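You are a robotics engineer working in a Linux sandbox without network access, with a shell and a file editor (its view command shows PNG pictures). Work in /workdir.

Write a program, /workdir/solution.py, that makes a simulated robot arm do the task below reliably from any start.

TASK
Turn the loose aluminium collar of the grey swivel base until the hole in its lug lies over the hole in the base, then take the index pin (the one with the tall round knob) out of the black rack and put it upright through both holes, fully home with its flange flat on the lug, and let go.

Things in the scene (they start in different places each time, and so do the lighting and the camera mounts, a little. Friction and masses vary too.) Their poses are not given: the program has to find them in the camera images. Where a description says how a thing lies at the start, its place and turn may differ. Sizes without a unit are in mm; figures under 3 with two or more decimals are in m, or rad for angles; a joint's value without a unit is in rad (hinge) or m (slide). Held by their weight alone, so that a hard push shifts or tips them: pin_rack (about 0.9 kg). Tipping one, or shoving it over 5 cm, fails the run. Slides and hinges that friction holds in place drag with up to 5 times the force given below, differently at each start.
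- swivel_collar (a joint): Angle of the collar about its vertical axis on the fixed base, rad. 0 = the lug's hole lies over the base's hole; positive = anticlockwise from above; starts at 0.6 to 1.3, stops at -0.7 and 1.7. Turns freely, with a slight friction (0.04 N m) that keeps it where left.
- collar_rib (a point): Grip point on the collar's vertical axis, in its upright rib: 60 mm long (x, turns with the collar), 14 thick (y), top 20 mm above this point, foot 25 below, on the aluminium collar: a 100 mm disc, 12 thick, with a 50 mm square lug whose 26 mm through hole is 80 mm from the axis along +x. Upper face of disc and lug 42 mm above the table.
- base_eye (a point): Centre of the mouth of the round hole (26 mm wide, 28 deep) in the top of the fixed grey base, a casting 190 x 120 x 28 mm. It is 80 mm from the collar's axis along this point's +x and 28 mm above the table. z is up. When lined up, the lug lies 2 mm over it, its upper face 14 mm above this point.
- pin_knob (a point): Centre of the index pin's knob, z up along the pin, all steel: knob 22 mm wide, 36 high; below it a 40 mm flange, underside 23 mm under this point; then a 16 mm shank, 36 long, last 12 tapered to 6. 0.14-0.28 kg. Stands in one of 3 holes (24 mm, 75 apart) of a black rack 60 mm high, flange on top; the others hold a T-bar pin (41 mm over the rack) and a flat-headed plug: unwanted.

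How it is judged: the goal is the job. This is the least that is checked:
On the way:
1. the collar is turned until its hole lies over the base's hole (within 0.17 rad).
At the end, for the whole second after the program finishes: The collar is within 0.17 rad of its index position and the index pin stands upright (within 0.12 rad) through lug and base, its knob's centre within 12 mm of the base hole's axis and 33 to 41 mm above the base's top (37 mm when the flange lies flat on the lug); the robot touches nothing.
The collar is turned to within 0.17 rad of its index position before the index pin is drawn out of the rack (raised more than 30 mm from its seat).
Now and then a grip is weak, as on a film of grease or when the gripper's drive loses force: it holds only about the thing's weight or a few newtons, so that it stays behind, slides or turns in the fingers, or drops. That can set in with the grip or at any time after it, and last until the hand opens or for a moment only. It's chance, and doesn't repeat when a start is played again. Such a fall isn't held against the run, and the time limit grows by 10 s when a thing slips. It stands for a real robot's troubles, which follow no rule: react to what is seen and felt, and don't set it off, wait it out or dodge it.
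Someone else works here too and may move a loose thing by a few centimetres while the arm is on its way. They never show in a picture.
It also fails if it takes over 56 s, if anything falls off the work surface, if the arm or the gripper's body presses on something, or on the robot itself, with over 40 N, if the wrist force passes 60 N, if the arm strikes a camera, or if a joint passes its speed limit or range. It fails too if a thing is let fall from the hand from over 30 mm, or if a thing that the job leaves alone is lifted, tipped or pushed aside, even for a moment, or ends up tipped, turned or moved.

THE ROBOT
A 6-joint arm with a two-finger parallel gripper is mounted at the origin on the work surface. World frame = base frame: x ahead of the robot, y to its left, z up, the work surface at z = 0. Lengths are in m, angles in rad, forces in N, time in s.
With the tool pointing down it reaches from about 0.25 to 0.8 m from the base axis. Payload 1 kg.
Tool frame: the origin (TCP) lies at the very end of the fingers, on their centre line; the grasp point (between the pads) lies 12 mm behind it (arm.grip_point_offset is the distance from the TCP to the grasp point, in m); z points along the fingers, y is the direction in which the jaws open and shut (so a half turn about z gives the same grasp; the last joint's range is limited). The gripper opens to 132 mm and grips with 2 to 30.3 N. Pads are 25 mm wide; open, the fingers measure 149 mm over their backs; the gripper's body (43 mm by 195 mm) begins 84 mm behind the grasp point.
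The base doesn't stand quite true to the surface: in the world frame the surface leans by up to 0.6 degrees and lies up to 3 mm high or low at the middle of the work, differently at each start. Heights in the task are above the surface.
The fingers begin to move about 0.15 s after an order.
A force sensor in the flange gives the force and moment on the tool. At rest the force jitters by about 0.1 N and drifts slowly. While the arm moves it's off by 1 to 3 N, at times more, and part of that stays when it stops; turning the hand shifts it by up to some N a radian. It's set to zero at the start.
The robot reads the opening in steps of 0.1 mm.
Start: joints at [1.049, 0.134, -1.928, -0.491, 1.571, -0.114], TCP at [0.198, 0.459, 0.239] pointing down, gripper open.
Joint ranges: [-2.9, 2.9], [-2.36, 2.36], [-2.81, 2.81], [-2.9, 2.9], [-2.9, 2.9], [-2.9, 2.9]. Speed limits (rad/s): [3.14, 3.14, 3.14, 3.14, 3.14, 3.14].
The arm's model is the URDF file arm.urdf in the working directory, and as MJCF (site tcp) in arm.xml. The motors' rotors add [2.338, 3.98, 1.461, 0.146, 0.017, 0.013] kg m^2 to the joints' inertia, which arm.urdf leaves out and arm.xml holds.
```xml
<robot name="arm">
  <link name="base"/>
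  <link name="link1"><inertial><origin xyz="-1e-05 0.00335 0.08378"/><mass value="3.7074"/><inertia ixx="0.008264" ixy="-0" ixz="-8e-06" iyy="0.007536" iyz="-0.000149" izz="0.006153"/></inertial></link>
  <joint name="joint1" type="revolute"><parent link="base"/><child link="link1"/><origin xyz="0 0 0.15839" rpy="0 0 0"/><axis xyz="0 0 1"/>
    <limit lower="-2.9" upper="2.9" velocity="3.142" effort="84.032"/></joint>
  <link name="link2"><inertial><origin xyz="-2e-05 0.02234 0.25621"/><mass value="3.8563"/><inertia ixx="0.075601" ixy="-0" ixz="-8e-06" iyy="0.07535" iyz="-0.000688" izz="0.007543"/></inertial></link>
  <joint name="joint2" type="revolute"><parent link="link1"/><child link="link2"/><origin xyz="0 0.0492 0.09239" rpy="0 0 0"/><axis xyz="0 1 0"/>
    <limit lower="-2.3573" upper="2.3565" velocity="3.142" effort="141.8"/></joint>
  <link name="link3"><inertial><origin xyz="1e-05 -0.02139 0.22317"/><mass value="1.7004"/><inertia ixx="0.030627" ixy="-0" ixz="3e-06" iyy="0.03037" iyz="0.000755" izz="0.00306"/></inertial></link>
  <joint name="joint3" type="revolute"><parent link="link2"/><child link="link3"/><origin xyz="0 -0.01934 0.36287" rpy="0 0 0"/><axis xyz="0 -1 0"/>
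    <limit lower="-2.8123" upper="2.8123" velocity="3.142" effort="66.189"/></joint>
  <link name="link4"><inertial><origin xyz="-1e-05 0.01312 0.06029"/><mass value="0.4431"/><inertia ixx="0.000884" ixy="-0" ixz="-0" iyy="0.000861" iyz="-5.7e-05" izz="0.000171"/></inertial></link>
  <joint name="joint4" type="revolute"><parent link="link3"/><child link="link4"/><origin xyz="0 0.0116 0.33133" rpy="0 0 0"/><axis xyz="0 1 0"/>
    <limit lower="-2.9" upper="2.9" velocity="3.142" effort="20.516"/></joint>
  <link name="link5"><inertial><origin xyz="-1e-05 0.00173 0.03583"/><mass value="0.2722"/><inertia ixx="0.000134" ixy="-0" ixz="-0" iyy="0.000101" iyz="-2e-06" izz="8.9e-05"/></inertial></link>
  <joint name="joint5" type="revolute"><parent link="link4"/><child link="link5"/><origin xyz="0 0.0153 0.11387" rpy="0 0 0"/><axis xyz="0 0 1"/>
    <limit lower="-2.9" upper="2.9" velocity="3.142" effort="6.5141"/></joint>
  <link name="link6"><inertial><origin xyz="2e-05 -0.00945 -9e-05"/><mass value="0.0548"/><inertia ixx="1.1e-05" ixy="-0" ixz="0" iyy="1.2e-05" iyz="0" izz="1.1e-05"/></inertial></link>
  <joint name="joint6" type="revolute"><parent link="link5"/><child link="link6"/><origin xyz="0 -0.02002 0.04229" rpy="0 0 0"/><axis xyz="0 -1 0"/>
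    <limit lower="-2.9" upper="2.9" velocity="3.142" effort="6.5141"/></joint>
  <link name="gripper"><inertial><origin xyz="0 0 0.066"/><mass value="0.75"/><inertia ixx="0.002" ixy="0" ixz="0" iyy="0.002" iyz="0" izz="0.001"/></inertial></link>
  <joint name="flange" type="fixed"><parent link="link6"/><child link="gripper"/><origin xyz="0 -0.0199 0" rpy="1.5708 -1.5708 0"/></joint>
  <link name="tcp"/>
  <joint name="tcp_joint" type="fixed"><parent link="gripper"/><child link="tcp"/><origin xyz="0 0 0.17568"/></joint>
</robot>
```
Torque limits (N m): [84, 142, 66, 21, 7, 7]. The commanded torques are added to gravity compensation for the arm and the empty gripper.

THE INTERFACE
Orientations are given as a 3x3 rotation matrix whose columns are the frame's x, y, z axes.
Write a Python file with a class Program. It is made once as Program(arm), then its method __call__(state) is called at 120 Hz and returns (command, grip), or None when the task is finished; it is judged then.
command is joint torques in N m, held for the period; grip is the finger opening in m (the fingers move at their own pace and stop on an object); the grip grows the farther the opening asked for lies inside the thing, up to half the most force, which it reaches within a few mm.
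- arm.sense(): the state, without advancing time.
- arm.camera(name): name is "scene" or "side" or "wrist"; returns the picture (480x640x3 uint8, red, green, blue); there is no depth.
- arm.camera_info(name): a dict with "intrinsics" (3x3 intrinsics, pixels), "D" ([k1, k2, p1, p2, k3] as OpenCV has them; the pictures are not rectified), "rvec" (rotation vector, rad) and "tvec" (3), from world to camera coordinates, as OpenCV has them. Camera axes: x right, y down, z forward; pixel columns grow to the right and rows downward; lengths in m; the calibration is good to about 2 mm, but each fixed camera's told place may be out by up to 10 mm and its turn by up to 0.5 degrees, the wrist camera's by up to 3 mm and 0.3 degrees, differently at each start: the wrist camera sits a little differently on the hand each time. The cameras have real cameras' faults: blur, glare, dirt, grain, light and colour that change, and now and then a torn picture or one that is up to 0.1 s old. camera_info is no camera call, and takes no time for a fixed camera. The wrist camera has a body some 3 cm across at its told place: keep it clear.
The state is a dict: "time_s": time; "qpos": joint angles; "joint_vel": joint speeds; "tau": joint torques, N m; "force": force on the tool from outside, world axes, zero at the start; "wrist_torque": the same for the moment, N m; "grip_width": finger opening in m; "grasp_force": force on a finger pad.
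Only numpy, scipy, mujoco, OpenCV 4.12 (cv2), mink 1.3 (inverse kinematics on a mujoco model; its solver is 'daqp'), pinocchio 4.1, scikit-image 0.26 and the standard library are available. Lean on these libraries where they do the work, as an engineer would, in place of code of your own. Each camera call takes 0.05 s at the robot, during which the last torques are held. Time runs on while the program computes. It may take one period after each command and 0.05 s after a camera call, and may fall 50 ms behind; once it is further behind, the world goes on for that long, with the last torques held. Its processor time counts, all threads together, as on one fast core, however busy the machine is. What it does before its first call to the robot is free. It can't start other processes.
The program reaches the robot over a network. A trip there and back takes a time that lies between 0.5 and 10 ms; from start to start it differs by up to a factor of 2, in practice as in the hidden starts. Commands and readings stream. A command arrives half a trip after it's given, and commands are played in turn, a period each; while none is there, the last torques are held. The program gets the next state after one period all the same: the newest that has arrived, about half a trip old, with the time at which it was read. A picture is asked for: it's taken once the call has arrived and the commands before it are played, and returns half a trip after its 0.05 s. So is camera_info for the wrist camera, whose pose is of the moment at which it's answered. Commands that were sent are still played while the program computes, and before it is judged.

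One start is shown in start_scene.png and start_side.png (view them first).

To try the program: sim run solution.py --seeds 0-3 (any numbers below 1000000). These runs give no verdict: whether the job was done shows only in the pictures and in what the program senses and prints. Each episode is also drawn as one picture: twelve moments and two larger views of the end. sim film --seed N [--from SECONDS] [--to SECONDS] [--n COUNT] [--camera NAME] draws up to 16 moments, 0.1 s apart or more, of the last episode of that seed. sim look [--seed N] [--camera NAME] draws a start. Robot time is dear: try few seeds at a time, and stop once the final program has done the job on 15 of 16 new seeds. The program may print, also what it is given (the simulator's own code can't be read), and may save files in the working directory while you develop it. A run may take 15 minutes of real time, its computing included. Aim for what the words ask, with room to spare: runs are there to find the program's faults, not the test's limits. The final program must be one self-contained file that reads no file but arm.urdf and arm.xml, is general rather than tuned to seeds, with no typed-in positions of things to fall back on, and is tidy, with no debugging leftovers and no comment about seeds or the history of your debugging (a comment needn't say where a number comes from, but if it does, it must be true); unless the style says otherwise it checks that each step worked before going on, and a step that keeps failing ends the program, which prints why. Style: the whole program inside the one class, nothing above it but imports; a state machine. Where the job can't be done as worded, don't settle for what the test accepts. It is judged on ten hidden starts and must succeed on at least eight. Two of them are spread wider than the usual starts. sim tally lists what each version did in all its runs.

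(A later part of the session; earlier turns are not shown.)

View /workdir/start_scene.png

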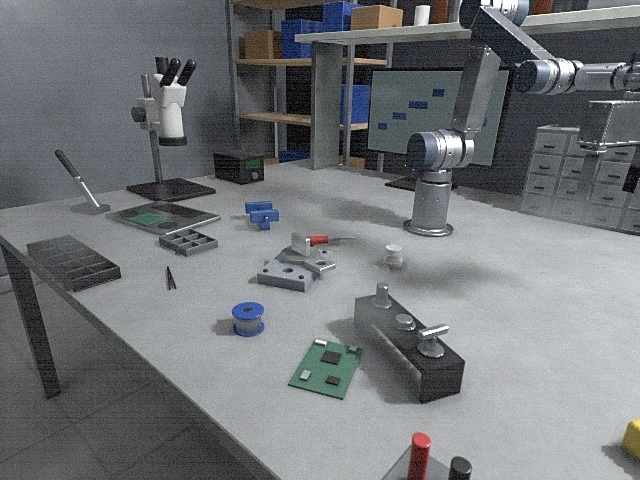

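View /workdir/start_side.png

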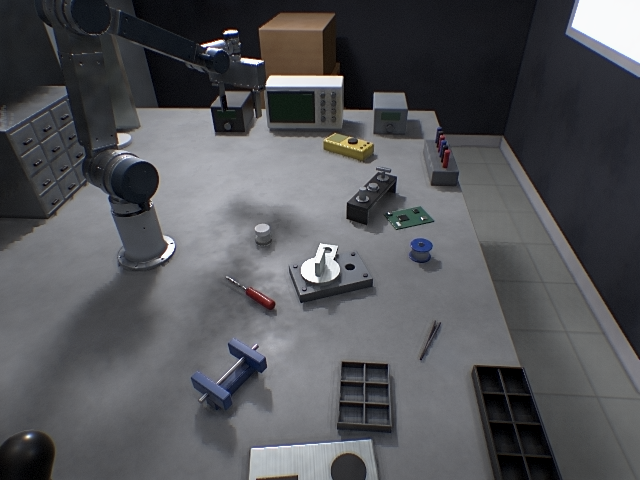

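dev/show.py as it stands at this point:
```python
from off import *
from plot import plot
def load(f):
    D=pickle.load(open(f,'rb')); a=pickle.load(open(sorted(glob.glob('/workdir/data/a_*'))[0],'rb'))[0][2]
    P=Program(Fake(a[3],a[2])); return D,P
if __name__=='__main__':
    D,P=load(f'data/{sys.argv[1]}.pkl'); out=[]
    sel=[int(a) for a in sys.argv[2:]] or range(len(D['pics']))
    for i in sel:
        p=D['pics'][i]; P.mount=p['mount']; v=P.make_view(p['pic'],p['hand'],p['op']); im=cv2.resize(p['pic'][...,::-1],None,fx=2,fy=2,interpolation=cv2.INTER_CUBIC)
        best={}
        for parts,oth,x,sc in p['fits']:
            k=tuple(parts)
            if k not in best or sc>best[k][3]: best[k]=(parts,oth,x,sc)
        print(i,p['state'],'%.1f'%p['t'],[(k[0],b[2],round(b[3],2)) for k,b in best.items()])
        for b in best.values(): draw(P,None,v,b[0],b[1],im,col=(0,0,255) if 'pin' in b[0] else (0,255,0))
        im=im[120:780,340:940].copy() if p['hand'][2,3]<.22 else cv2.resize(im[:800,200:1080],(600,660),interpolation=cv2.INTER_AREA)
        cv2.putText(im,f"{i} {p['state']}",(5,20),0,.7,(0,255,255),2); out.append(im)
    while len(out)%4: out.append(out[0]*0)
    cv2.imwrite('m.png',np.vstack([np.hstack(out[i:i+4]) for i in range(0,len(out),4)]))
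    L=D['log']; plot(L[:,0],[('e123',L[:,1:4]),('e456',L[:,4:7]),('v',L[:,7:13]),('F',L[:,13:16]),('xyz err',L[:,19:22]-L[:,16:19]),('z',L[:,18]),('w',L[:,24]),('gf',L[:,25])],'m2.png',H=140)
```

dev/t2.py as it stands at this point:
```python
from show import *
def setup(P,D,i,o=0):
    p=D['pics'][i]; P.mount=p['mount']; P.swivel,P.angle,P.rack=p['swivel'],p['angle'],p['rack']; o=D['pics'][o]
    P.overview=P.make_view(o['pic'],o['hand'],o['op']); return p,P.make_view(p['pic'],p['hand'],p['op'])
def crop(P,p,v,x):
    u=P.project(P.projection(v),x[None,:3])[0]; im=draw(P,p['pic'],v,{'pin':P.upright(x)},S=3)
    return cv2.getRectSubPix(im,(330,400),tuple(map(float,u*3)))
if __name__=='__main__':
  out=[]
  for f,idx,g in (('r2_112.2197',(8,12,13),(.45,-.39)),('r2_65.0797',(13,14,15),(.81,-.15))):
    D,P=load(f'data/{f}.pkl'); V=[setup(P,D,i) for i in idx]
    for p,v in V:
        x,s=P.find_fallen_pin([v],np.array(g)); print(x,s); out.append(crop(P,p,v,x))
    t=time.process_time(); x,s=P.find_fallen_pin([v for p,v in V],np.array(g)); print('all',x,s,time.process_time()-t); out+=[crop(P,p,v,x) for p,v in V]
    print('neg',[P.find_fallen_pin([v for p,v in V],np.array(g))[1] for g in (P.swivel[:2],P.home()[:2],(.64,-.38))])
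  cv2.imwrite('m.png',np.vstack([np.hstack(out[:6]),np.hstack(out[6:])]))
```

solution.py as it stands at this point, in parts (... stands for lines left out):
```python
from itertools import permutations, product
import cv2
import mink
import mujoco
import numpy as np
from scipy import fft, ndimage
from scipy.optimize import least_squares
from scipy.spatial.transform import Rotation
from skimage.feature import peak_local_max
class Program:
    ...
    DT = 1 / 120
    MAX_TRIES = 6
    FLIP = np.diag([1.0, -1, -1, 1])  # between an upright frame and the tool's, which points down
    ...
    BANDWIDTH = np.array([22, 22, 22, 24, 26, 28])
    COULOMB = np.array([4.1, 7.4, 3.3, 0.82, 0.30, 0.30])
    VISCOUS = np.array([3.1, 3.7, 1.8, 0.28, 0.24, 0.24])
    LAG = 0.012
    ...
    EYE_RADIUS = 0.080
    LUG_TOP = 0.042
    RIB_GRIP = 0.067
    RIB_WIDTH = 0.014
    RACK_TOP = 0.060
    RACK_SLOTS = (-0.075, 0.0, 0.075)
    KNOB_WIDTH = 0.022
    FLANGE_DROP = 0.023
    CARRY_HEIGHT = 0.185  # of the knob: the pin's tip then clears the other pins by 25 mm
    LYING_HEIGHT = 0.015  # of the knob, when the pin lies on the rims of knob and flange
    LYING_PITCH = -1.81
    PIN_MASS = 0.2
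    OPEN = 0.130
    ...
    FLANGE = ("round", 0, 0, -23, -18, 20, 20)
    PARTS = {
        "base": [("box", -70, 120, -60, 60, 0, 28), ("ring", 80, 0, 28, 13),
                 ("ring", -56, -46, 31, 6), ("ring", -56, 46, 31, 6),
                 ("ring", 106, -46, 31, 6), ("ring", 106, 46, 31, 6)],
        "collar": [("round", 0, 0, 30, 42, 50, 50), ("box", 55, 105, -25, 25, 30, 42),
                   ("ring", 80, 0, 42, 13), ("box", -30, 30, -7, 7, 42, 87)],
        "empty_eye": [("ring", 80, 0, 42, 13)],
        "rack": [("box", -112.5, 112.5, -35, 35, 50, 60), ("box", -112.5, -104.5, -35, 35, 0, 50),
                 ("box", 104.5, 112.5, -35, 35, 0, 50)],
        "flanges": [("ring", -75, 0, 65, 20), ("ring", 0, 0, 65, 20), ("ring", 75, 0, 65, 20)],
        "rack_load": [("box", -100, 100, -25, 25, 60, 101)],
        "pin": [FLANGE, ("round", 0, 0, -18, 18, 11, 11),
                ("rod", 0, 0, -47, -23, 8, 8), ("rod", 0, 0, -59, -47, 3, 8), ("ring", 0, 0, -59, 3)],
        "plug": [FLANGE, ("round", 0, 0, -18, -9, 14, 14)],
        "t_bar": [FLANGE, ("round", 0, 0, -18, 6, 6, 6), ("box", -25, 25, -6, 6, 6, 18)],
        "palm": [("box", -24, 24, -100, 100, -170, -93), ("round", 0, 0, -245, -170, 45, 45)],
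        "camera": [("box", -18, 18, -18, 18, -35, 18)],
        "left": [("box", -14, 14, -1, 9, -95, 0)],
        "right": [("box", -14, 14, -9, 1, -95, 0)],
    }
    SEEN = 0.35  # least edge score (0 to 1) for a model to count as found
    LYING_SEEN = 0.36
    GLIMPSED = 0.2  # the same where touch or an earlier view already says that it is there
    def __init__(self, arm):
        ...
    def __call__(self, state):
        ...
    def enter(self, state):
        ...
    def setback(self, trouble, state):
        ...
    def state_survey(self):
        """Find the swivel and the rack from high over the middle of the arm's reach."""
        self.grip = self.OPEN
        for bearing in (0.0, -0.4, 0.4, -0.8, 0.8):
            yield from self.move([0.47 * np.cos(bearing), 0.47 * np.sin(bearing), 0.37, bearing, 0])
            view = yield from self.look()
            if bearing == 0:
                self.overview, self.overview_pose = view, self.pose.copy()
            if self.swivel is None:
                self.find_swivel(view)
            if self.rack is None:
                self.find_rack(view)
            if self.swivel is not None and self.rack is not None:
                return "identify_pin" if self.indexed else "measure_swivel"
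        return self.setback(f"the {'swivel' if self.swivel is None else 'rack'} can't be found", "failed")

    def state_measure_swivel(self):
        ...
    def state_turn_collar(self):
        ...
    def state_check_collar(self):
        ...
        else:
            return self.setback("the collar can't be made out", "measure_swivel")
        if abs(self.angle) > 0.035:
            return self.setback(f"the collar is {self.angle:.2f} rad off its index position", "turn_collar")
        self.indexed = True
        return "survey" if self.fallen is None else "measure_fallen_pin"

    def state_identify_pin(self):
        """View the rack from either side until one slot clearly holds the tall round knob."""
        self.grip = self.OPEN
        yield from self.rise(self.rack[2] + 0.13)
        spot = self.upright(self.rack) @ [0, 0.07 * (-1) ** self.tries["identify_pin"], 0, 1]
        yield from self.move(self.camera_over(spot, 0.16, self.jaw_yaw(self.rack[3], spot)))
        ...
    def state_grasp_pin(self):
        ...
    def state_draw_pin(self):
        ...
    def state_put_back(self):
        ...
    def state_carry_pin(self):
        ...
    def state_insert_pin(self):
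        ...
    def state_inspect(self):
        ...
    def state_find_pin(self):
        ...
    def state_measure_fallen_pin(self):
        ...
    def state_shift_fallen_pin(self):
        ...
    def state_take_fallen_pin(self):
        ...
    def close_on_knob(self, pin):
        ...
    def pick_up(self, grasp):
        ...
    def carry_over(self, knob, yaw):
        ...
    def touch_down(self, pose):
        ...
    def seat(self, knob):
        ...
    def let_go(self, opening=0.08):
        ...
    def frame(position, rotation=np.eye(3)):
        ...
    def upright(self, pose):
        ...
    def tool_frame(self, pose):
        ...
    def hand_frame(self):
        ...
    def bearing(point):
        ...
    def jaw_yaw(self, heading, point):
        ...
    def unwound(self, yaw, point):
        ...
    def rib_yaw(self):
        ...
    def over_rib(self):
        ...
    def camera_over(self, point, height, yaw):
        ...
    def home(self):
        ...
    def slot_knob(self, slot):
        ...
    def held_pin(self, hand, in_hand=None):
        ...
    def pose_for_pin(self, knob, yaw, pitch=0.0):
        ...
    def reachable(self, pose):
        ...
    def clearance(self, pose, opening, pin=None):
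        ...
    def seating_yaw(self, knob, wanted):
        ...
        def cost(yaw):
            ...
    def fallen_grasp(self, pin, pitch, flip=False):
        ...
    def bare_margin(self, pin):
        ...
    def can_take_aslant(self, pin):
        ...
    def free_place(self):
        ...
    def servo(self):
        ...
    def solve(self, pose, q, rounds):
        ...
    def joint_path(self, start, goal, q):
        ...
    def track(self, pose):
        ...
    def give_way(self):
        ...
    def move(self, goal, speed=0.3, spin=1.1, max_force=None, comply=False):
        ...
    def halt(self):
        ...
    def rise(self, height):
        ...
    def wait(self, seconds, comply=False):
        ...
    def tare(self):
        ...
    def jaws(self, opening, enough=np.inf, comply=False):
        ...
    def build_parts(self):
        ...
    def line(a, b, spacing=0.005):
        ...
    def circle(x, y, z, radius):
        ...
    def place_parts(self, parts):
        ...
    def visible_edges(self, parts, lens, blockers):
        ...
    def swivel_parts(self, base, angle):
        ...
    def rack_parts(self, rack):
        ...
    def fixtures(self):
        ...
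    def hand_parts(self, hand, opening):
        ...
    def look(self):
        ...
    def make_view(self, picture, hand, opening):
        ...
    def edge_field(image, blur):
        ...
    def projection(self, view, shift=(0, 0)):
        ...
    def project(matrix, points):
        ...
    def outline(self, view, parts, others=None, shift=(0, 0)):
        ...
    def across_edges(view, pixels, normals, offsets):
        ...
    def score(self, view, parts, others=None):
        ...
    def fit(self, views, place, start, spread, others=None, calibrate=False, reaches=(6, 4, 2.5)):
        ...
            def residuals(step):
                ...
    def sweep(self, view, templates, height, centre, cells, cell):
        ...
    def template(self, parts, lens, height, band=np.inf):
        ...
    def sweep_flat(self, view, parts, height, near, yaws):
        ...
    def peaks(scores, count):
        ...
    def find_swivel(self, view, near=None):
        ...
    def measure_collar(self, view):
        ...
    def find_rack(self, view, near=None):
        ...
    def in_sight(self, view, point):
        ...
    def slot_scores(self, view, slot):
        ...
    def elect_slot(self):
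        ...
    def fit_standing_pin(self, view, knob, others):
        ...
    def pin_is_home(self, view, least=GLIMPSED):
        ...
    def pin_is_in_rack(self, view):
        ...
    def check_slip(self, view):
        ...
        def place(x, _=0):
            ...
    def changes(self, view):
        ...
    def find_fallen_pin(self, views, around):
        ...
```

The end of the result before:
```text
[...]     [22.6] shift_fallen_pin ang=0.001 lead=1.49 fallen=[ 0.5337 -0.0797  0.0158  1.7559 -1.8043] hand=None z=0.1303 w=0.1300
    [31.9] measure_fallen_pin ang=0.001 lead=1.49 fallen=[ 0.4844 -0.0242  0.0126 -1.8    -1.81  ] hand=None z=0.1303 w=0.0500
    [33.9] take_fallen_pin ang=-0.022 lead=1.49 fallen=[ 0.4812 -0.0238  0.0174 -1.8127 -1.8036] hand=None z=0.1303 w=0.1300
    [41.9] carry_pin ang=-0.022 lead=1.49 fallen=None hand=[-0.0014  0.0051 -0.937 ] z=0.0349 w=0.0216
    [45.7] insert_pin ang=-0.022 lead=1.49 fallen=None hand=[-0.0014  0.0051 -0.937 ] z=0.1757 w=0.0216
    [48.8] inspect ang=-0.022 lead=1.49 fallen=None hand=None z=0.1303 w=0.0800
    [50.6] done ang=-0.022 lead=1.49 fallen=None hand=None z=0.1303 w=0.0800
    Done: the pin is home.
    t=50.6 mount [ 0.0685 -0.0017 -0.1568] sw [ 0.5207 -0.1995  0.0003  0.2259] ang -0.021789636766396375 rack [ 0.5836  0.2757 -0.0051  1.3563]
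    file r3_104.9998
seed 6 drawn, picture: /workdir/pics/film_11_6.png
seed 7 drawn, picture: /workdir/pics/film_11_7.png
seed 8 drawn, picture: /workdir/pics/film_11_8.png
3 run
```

```bash
cd /workdir; python3 dev/show.py r3_111.6160 10 11 12 13 16 17 18 19 20 21 22; sim film --seed 6 --from 24 --to 46 --n 16 --camera side
```

View /workdir/m.png

View /workdir/m2.png

View /workdir/pics/film_11_8.png

```text
10 find_pin 19.6 [('rack', array([0.5193, 0.3218, 0.0036, 1.3252]), np.float64(0.36)), ('pin', array([0.5005, 0.2498, 0.0866, 1.35  ]), np.float64(0.33)), ('plug', array([0.5001, 0.2493, 0.0866, 1.3499]), np.float64(0.55)), ('t_bar', array([0.5372, 0.3955, 0.0866, 0.0179]), np.float64(0.46))]
11 measure_fallen_pin 22.1 []
12 measure_fallen_pin 22.7 []
13 measure_fallen_pin 23.4 [('pin', array([ 0.5299, -0.1039,  0.0205,  1.4721, -1.7852]), np.float64(0.22))]
16 measure_fallen_pin 35.4 [('pin', array([ 0.5358, -0.0277,  0.0193, -1.7989, -1.8004]), np.float64(0.19))]
17 take_fallen_pin 39.1 [('pin', array([-0.0051,  0.0091, -0.7575]), np.float64(0.19))]
18 insert_pin 42.5 [('pin', array([-0.0051,  0.0056, -0.9091]), np.float64(0.37))]
19 inspect 46.7 [('pin', array([ 0.5346, -0.1823,  0.0685]), np.float64(0.13))]
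20 inspect 47.7 [('pin', array([ 0.5351, -0.183 ,  0.0685]), np.float64(0.14))]
21 inspect 49.2 [('pin', array([ 0.5346, -0.1823,  0.0685]), np.float64(0.25))]
picture: /workdir/pics/part_0_6.png
Traceback (most recent call last):
  File "/workdir/dev/show.py", line 10, in <module>
    p=D['pics'][i]; P.mount=p['mount']; v=P.make_view(p['pic'],p['hand'],p['op']); im=cv2.resize(p['pic'][...,::-1],None,fx=2,fy=2,interpolation=cv2.INTER_CUBIC)
      ~~~~~~~~~^^^
IndexError: list index out of range
```

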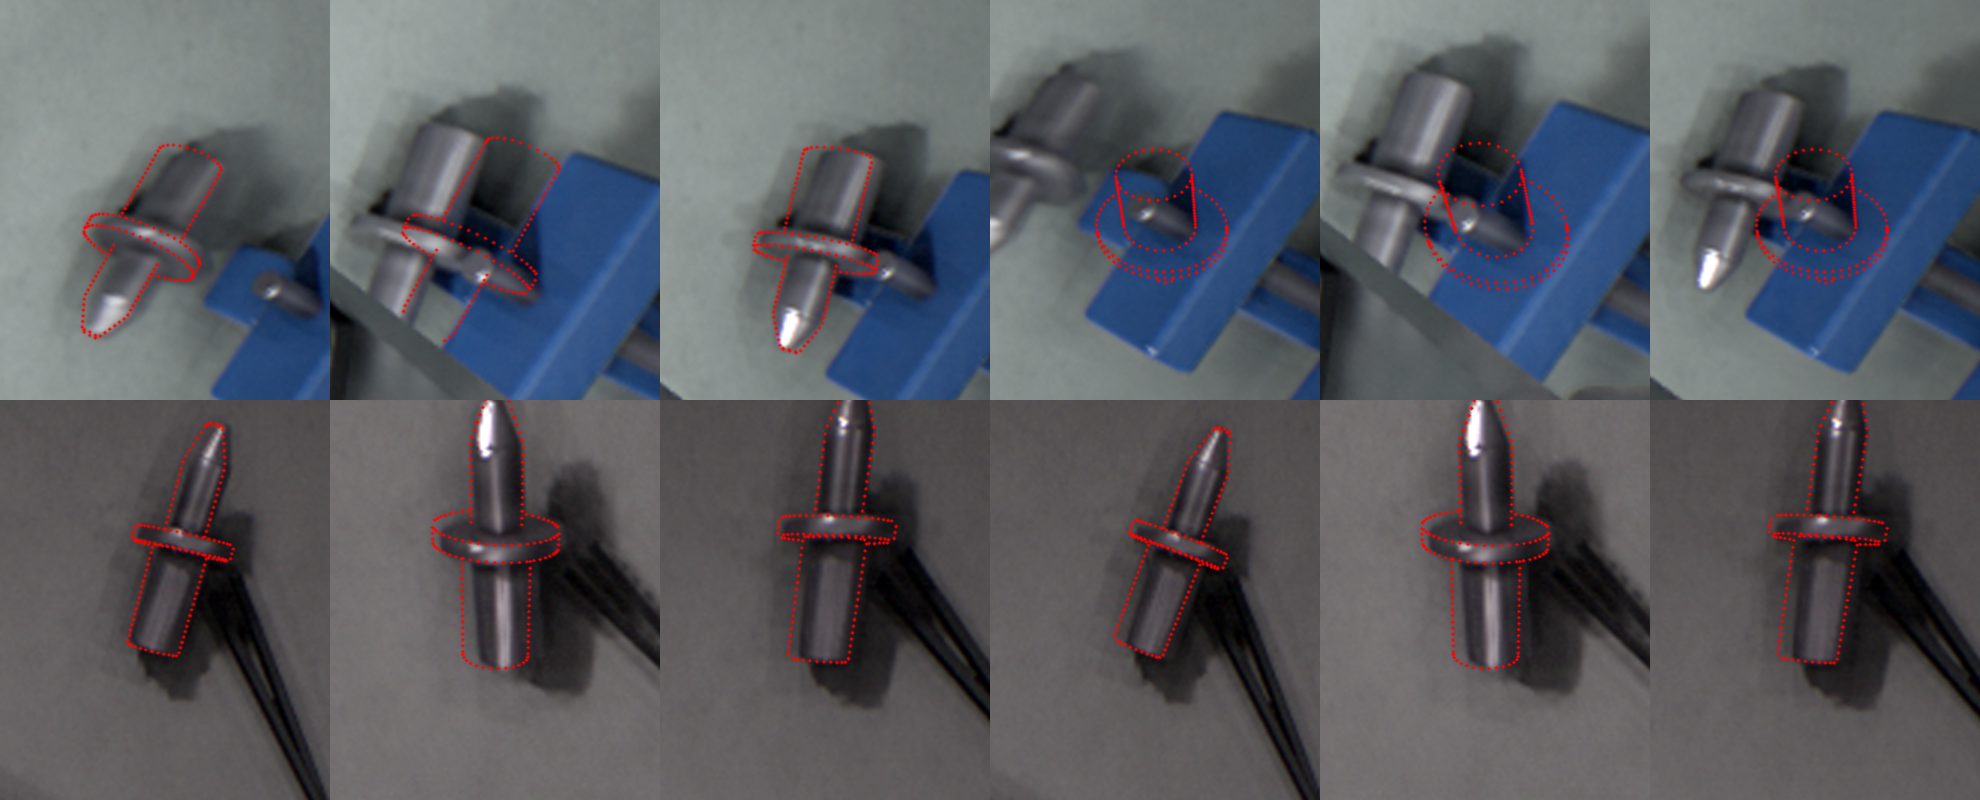

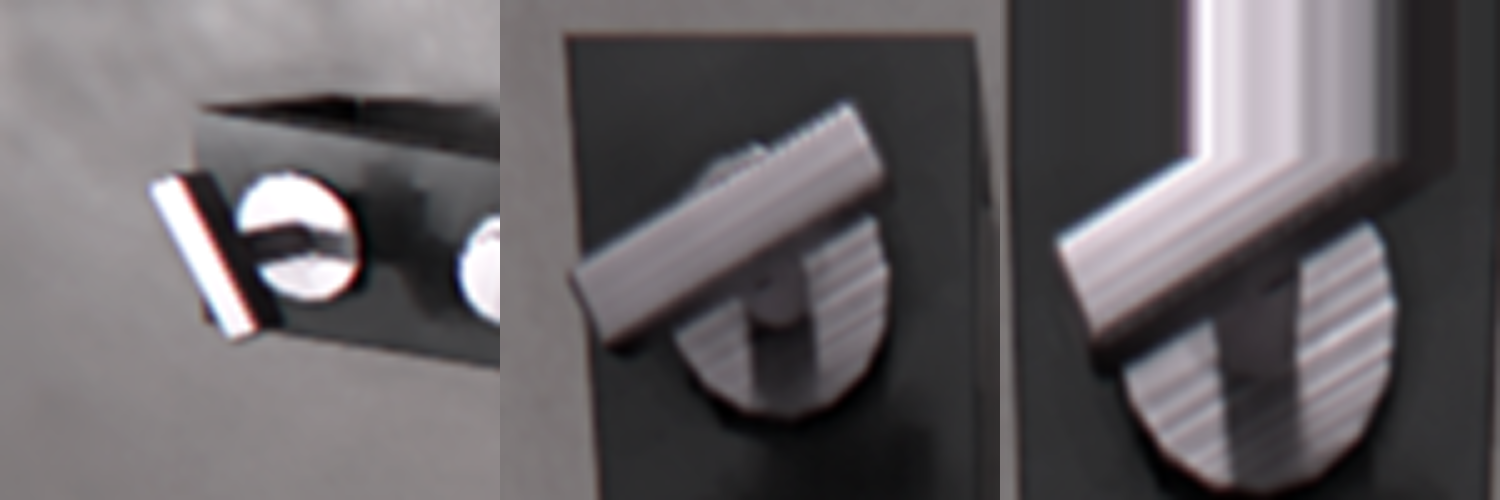

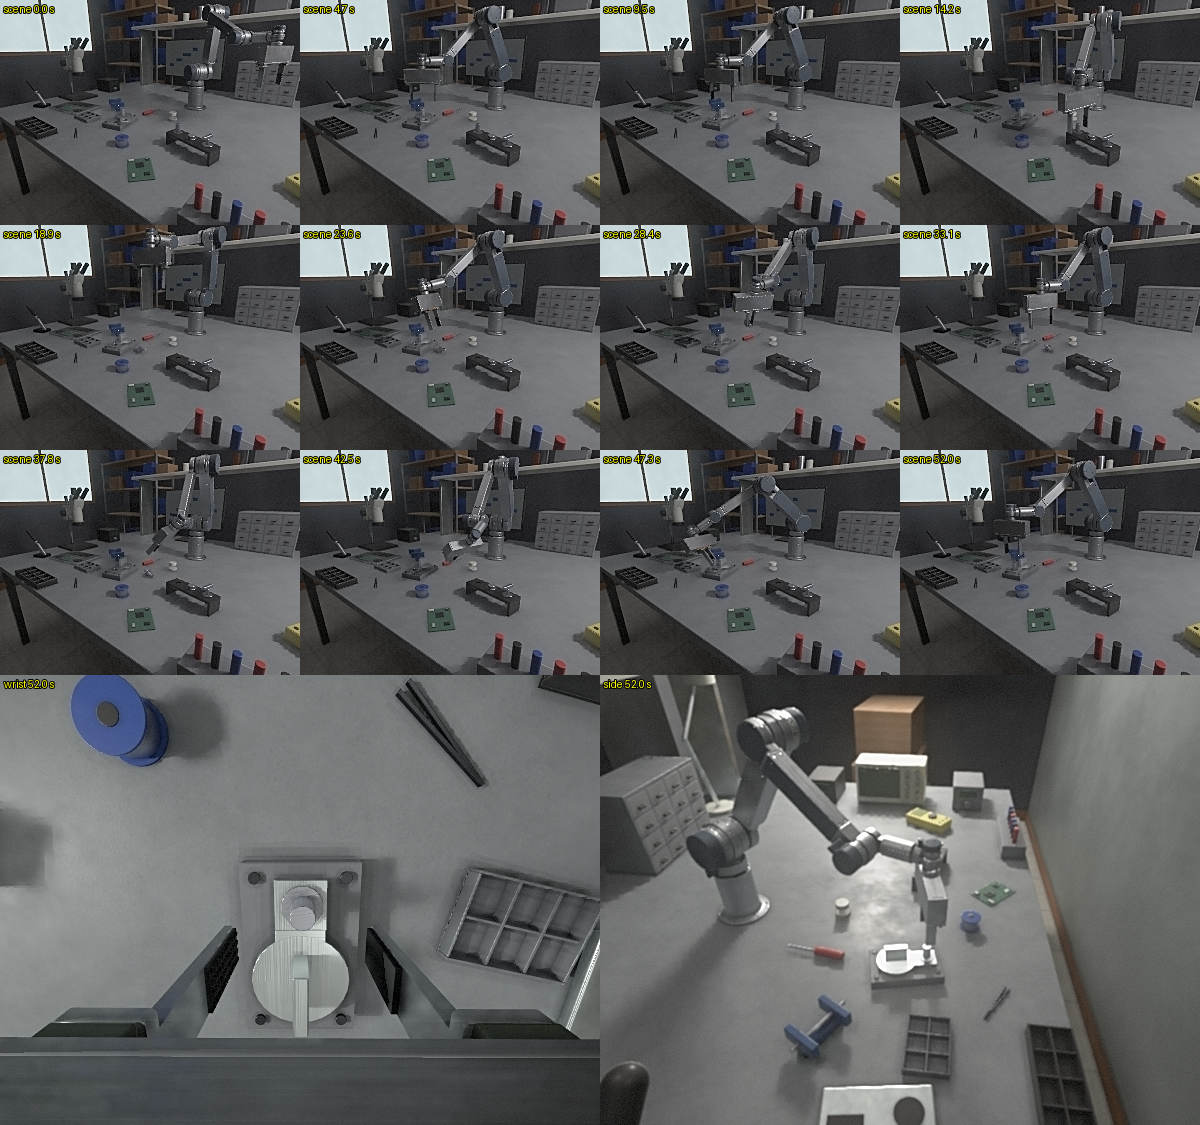

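```bash
cd /workdir; python3 dev/show.py r3_111.6160 3 6 7 8 10 13 16 17 18 19 20 21
```

View /workdir/m.png

View /workdir/m2.png

```text
3 check_collar 9.5 [('base', array([ 0.4544, -0.1773,  0.0039, -0.0985,  0.0053]), np.float64(0.37))]
6 grasp_pin 12.9 [('rack', array([0.5198, 0.3201, 0.0053, 1.3223]), np.float64(0.66)), ('pin', array([0.5012, 0.2466, 0.0883, 1.35  ]), np.float64(0.53)), ('plug', array([0.5012, 0.2472, 0.0883, 1.3499]), np.float64(0.59)), ('t_bar', array([0.538 , 0.3932, 0.0882, 0.0259]), np.float64(0.68))]
7 grasp_pin 13.8 [('pin', array([0.5198, 0.3196, 0.0879]), np.float64(0.58))]
8 draw_pin 15.0 [('pin', array([-0.0001,  0.0107,  0.0021]), np.float64(0.43))]
10 find_pin 19.6 [('rack', array([0.5193, 0.3218, 0.0036, 1.3252]), np.float64(0.36)), ('pin', array([0.5005, 0.2498, 0.0866, 1.35  ]), np.float64(0.33)), ('plug', array([0.5001, 0.2493, 0.0866, 1.3499]), np.float64(0.55)), ('t_bar', array([0.5372, 0.3955, 0.0866, 0.0179]), np.float64(0.46))]
13 measure_fallen_pin 23.4 [('pin', array([ 0.5299, -0.1039,  0.0205,  1.4721, -1.7852]), np.float64(0.22))]
16 measure_fallen_pin 35.4 [('pin', array([ 0.5358, -0.0277,  0.0193, -1.7989, -1.8004]), np.float64(0.19))]
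17 take_fallen_pin 39.1 [('pin', array([-0.0051,  0.0091, -0.7575]), np.float64(0.19))]
18 insert_pin 42.5 [('pin', array([-0.0051,  0.0056, -0.9091]), np.float64(0.37))]
19 inspect 46.7 [('pin', array([ 0.5346, -0.1823,  0.0685]), np.float64(0.13))]
20 inspect 47.7 [('pin', array([ 0.5351, -0.183 ,  0.0685]), np.float64(0.14))]
21 inspect 49.2 [('pin', array([ 0.5346, -0.1823,  0.0685]), np.float64(0.25))]
```

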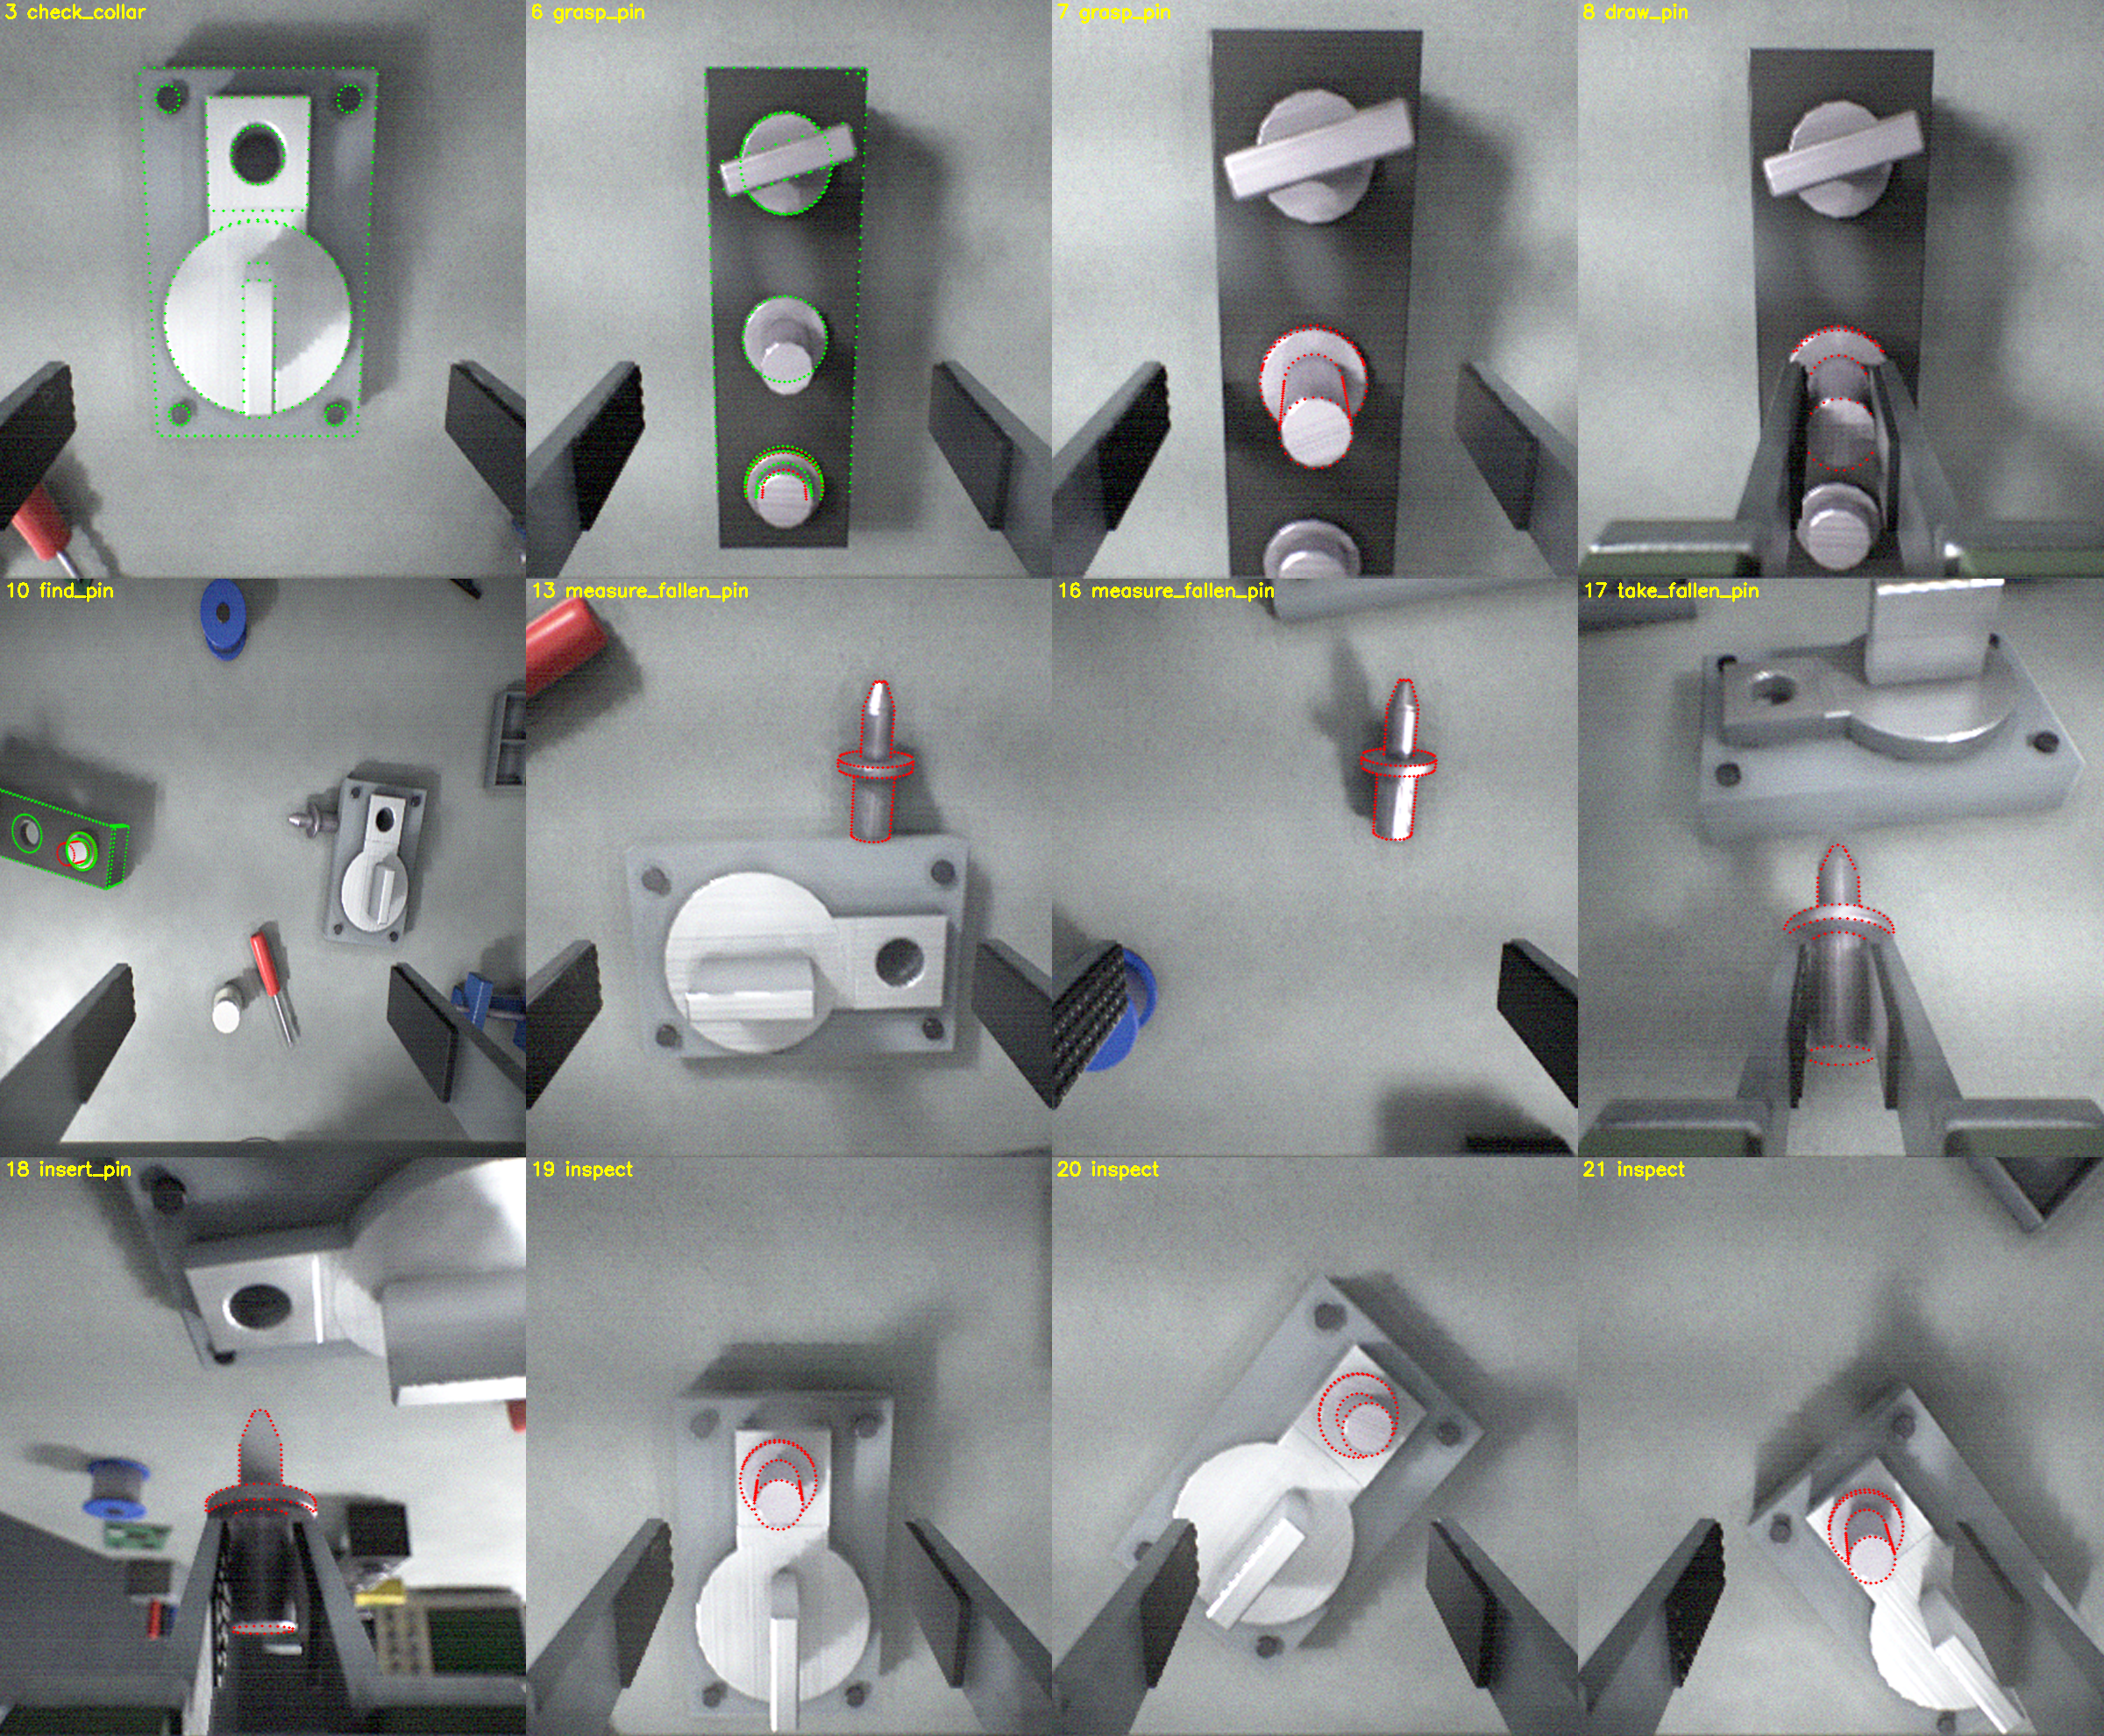

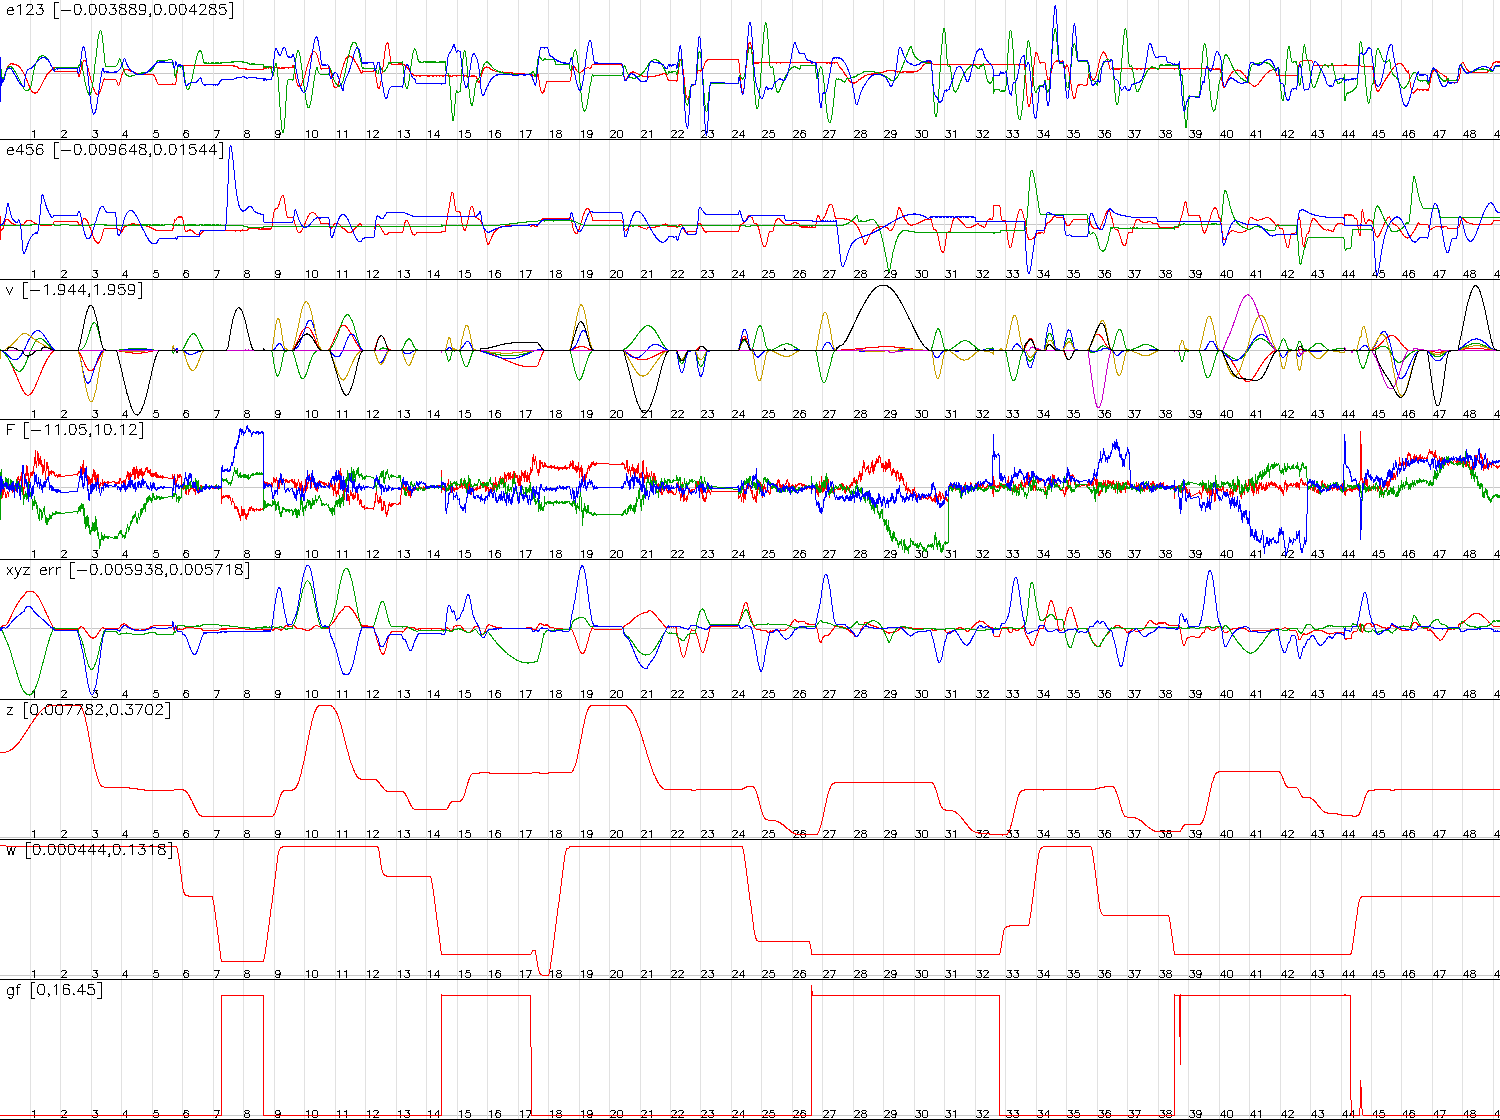

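```bash
cd /workdir; cat > dev/t3.py <<'E'
from t2 import *
def mk(blur,k,c0,chroma,deband):
    def ef(image,b):
        if b!=.8: return Program.edge_field(image,b)
        g=image.mean(2)
        if deband:
            d=np.median(np.diff(g[:,::4],axis=0),axis=1); o=np.r_[0,np.cumsum(d)].astype(np.float32)[:,None]; o=o-cv2.GaussianBlur(o,(0,0),6,borderType=cv2.BORDER_REPLICATE); o[370:]=0; image=image-o[...,None]; g=g-o
        if chroma: image=cv2.GaussianBlur(image-g[...,None],(0,0),chroma)+g[...,None]
        image = cv2.GaussianBlur(image, (0, 0), blur)
        gx, gy = cv2.Sobel(image, -1, 1, 0), cv2.Sobel(image, -1, 0, 1)
        xx, yy, xy = (cv2.transform(p, np.ones((1, 3))) for p in (gx * gx, gy * gy, gx * gy))
        e=xx+yy; sm=e[::5,::5]; fl=k*np.median(sm[sm>1e-6])+c0
        return np.dstack([xx - yy, 2 * xy]) / (e + fl)[..., None], np.sqrt(np.sqrt(e / fl))
    return ef
DS=[load(f) for f in sorted(glob.glob('data/r*'))]
for cfg in [(.8,6,.3,0,0),(.8,2,.3,0,0),(.8,2,.3,2,0),(.8,2,.3,2,1),(1.2,2,.2,2,0),(1.2,2,.2,2,1),(1.,1,.2,2,1)]:
    rows=[]
    for D,P in DS:
        P.edge_field=mk(*cfg); L=D['pics'][-1]; r=[]
        idx=lambda st:[i for i,p in enumerate(D['pics']) if p['state']==st]
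        for i in (0,idx('check_collar')[0]):
            p,v=setup(P,D,i); sc=[]; of=Program.fit
            def fit(*a,**k):
                x=of(P,*a,**k); sc.append(x[1]); return x
            P.fit=fit; P.find_swivel(v,None if i==0 else L['swivel']); del P.fit; r+=sorted(sc)[::-1][:2]
        i=idx('grasp_pin')[0]; p,v=setup(P,D,i); P.rack=D['pics'][i+1]['rack']; P.votes[:]=0
        for j in (0,idx('identify_pin')[0],i):
            p,v=setup(P,D,j); P.rack=D['pics'][j+1]['rack']; P.votes[:]=[P.slot_scores(v,k) for k in range(3)]; r.append(P.elect_slot()[1])
        p,v=setup(P,D,idx('check_collar')[0]); P.angle=0; P.swivel=L['swivel']; sw=P.swivel_parts(P.swivel,0); r+=[P.fit_standing_pin(v,P.home(),sw)[1],P.score(v,{'empty_eye':sw['collar']})]
        e=idx('release')+(idx('inspect') if D['states'][-1][1]=='done' else [])
        if e: p,v=setup(P,D,e[0]); r+=[P.fit_standing_pin(v,P.home(),sw)[1],P.score(v,{'empty_eye':sw['collar']})]
        else: r+=[np.nan]*2
        rows.append(r)
    rows=np.array(rows); print(cfg); print(' min',np.nanmin(rows,0).round(2)); print(' max',np.nanmax(rows,0).round(2))
E
OMP_NUM_THREADS=1 python3 dev/t3.py
```

```text
(0.8, 6, 0.3, 0, 0)
 min [0.45 0.12 0.37 0.13 0.26 0.26 0.16 0.31 0.84 0.13 0.05]
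 max [0.67 0.22 0.68 0.36 0.57 0.49 0.38 0.39 0.93 0.42 0.26]
(0.8, 2, 0.3, 0, 0)
 min [0.52 0.14 0.45 0.14 0.26 0.24 0.14 0.32 0.9  0.24 0.08]
 max [0.7  0.25 0.72 0.38 0.58 0.5  0.36 0.4  0.93 0.47 0.3 ]
(0.8, 2, 0.3, 2, 0)
 min [0.54 0.14 0.51 0.15 0.25 0.24 0.15 0.32 0.9  0.31 0.08]
 max [0.7  0.27 0.72 0.38 0.59 0.53 0.36 0.4  0.93 0.47 0.31]
(0.8, 2, 0.3, 2, 1)
 min [0.54 0.14 0.51 0.15 0.25 0.23 0.14 0.32 0.9  0.31 0.08]
 max [0.7  0.27 0.72 0.38 0.59 0.53 0.36 0.4  0.93 0.48 0.31]
(1.2, 2, 0.2, 2, 0)
 min [0.54 0.15 0.51 0.17 0.23 0.22 0.16 0.32 0.91 0.3  0.09]
 max [0.71 0.29 0.71 0.38 0.57 0.52 0.3  0.4  0.94 0.46 0.31]
(1.2, 2, 0.2, 2, 1)
 min [0.54 0.15 0.5  0.17 0.23 0.21 0.16 0.32 0.91 0.29 0.09]
 max [0.71 0.29 0.71 0.38 0.57 0.52 0.3  0.4  0.94 0.46 0.32]
(1.0, 1, 0.2, 2, 1)
 min [0.55 0.15 0.55 0.17 0.24 0.21 0.17 0.32 0.9  0.32 0.1 ]
 max [0.72 0.28 0.73 0.39 0.59 0.53 0.32 0.4  0.94 0.49 0.33]
```

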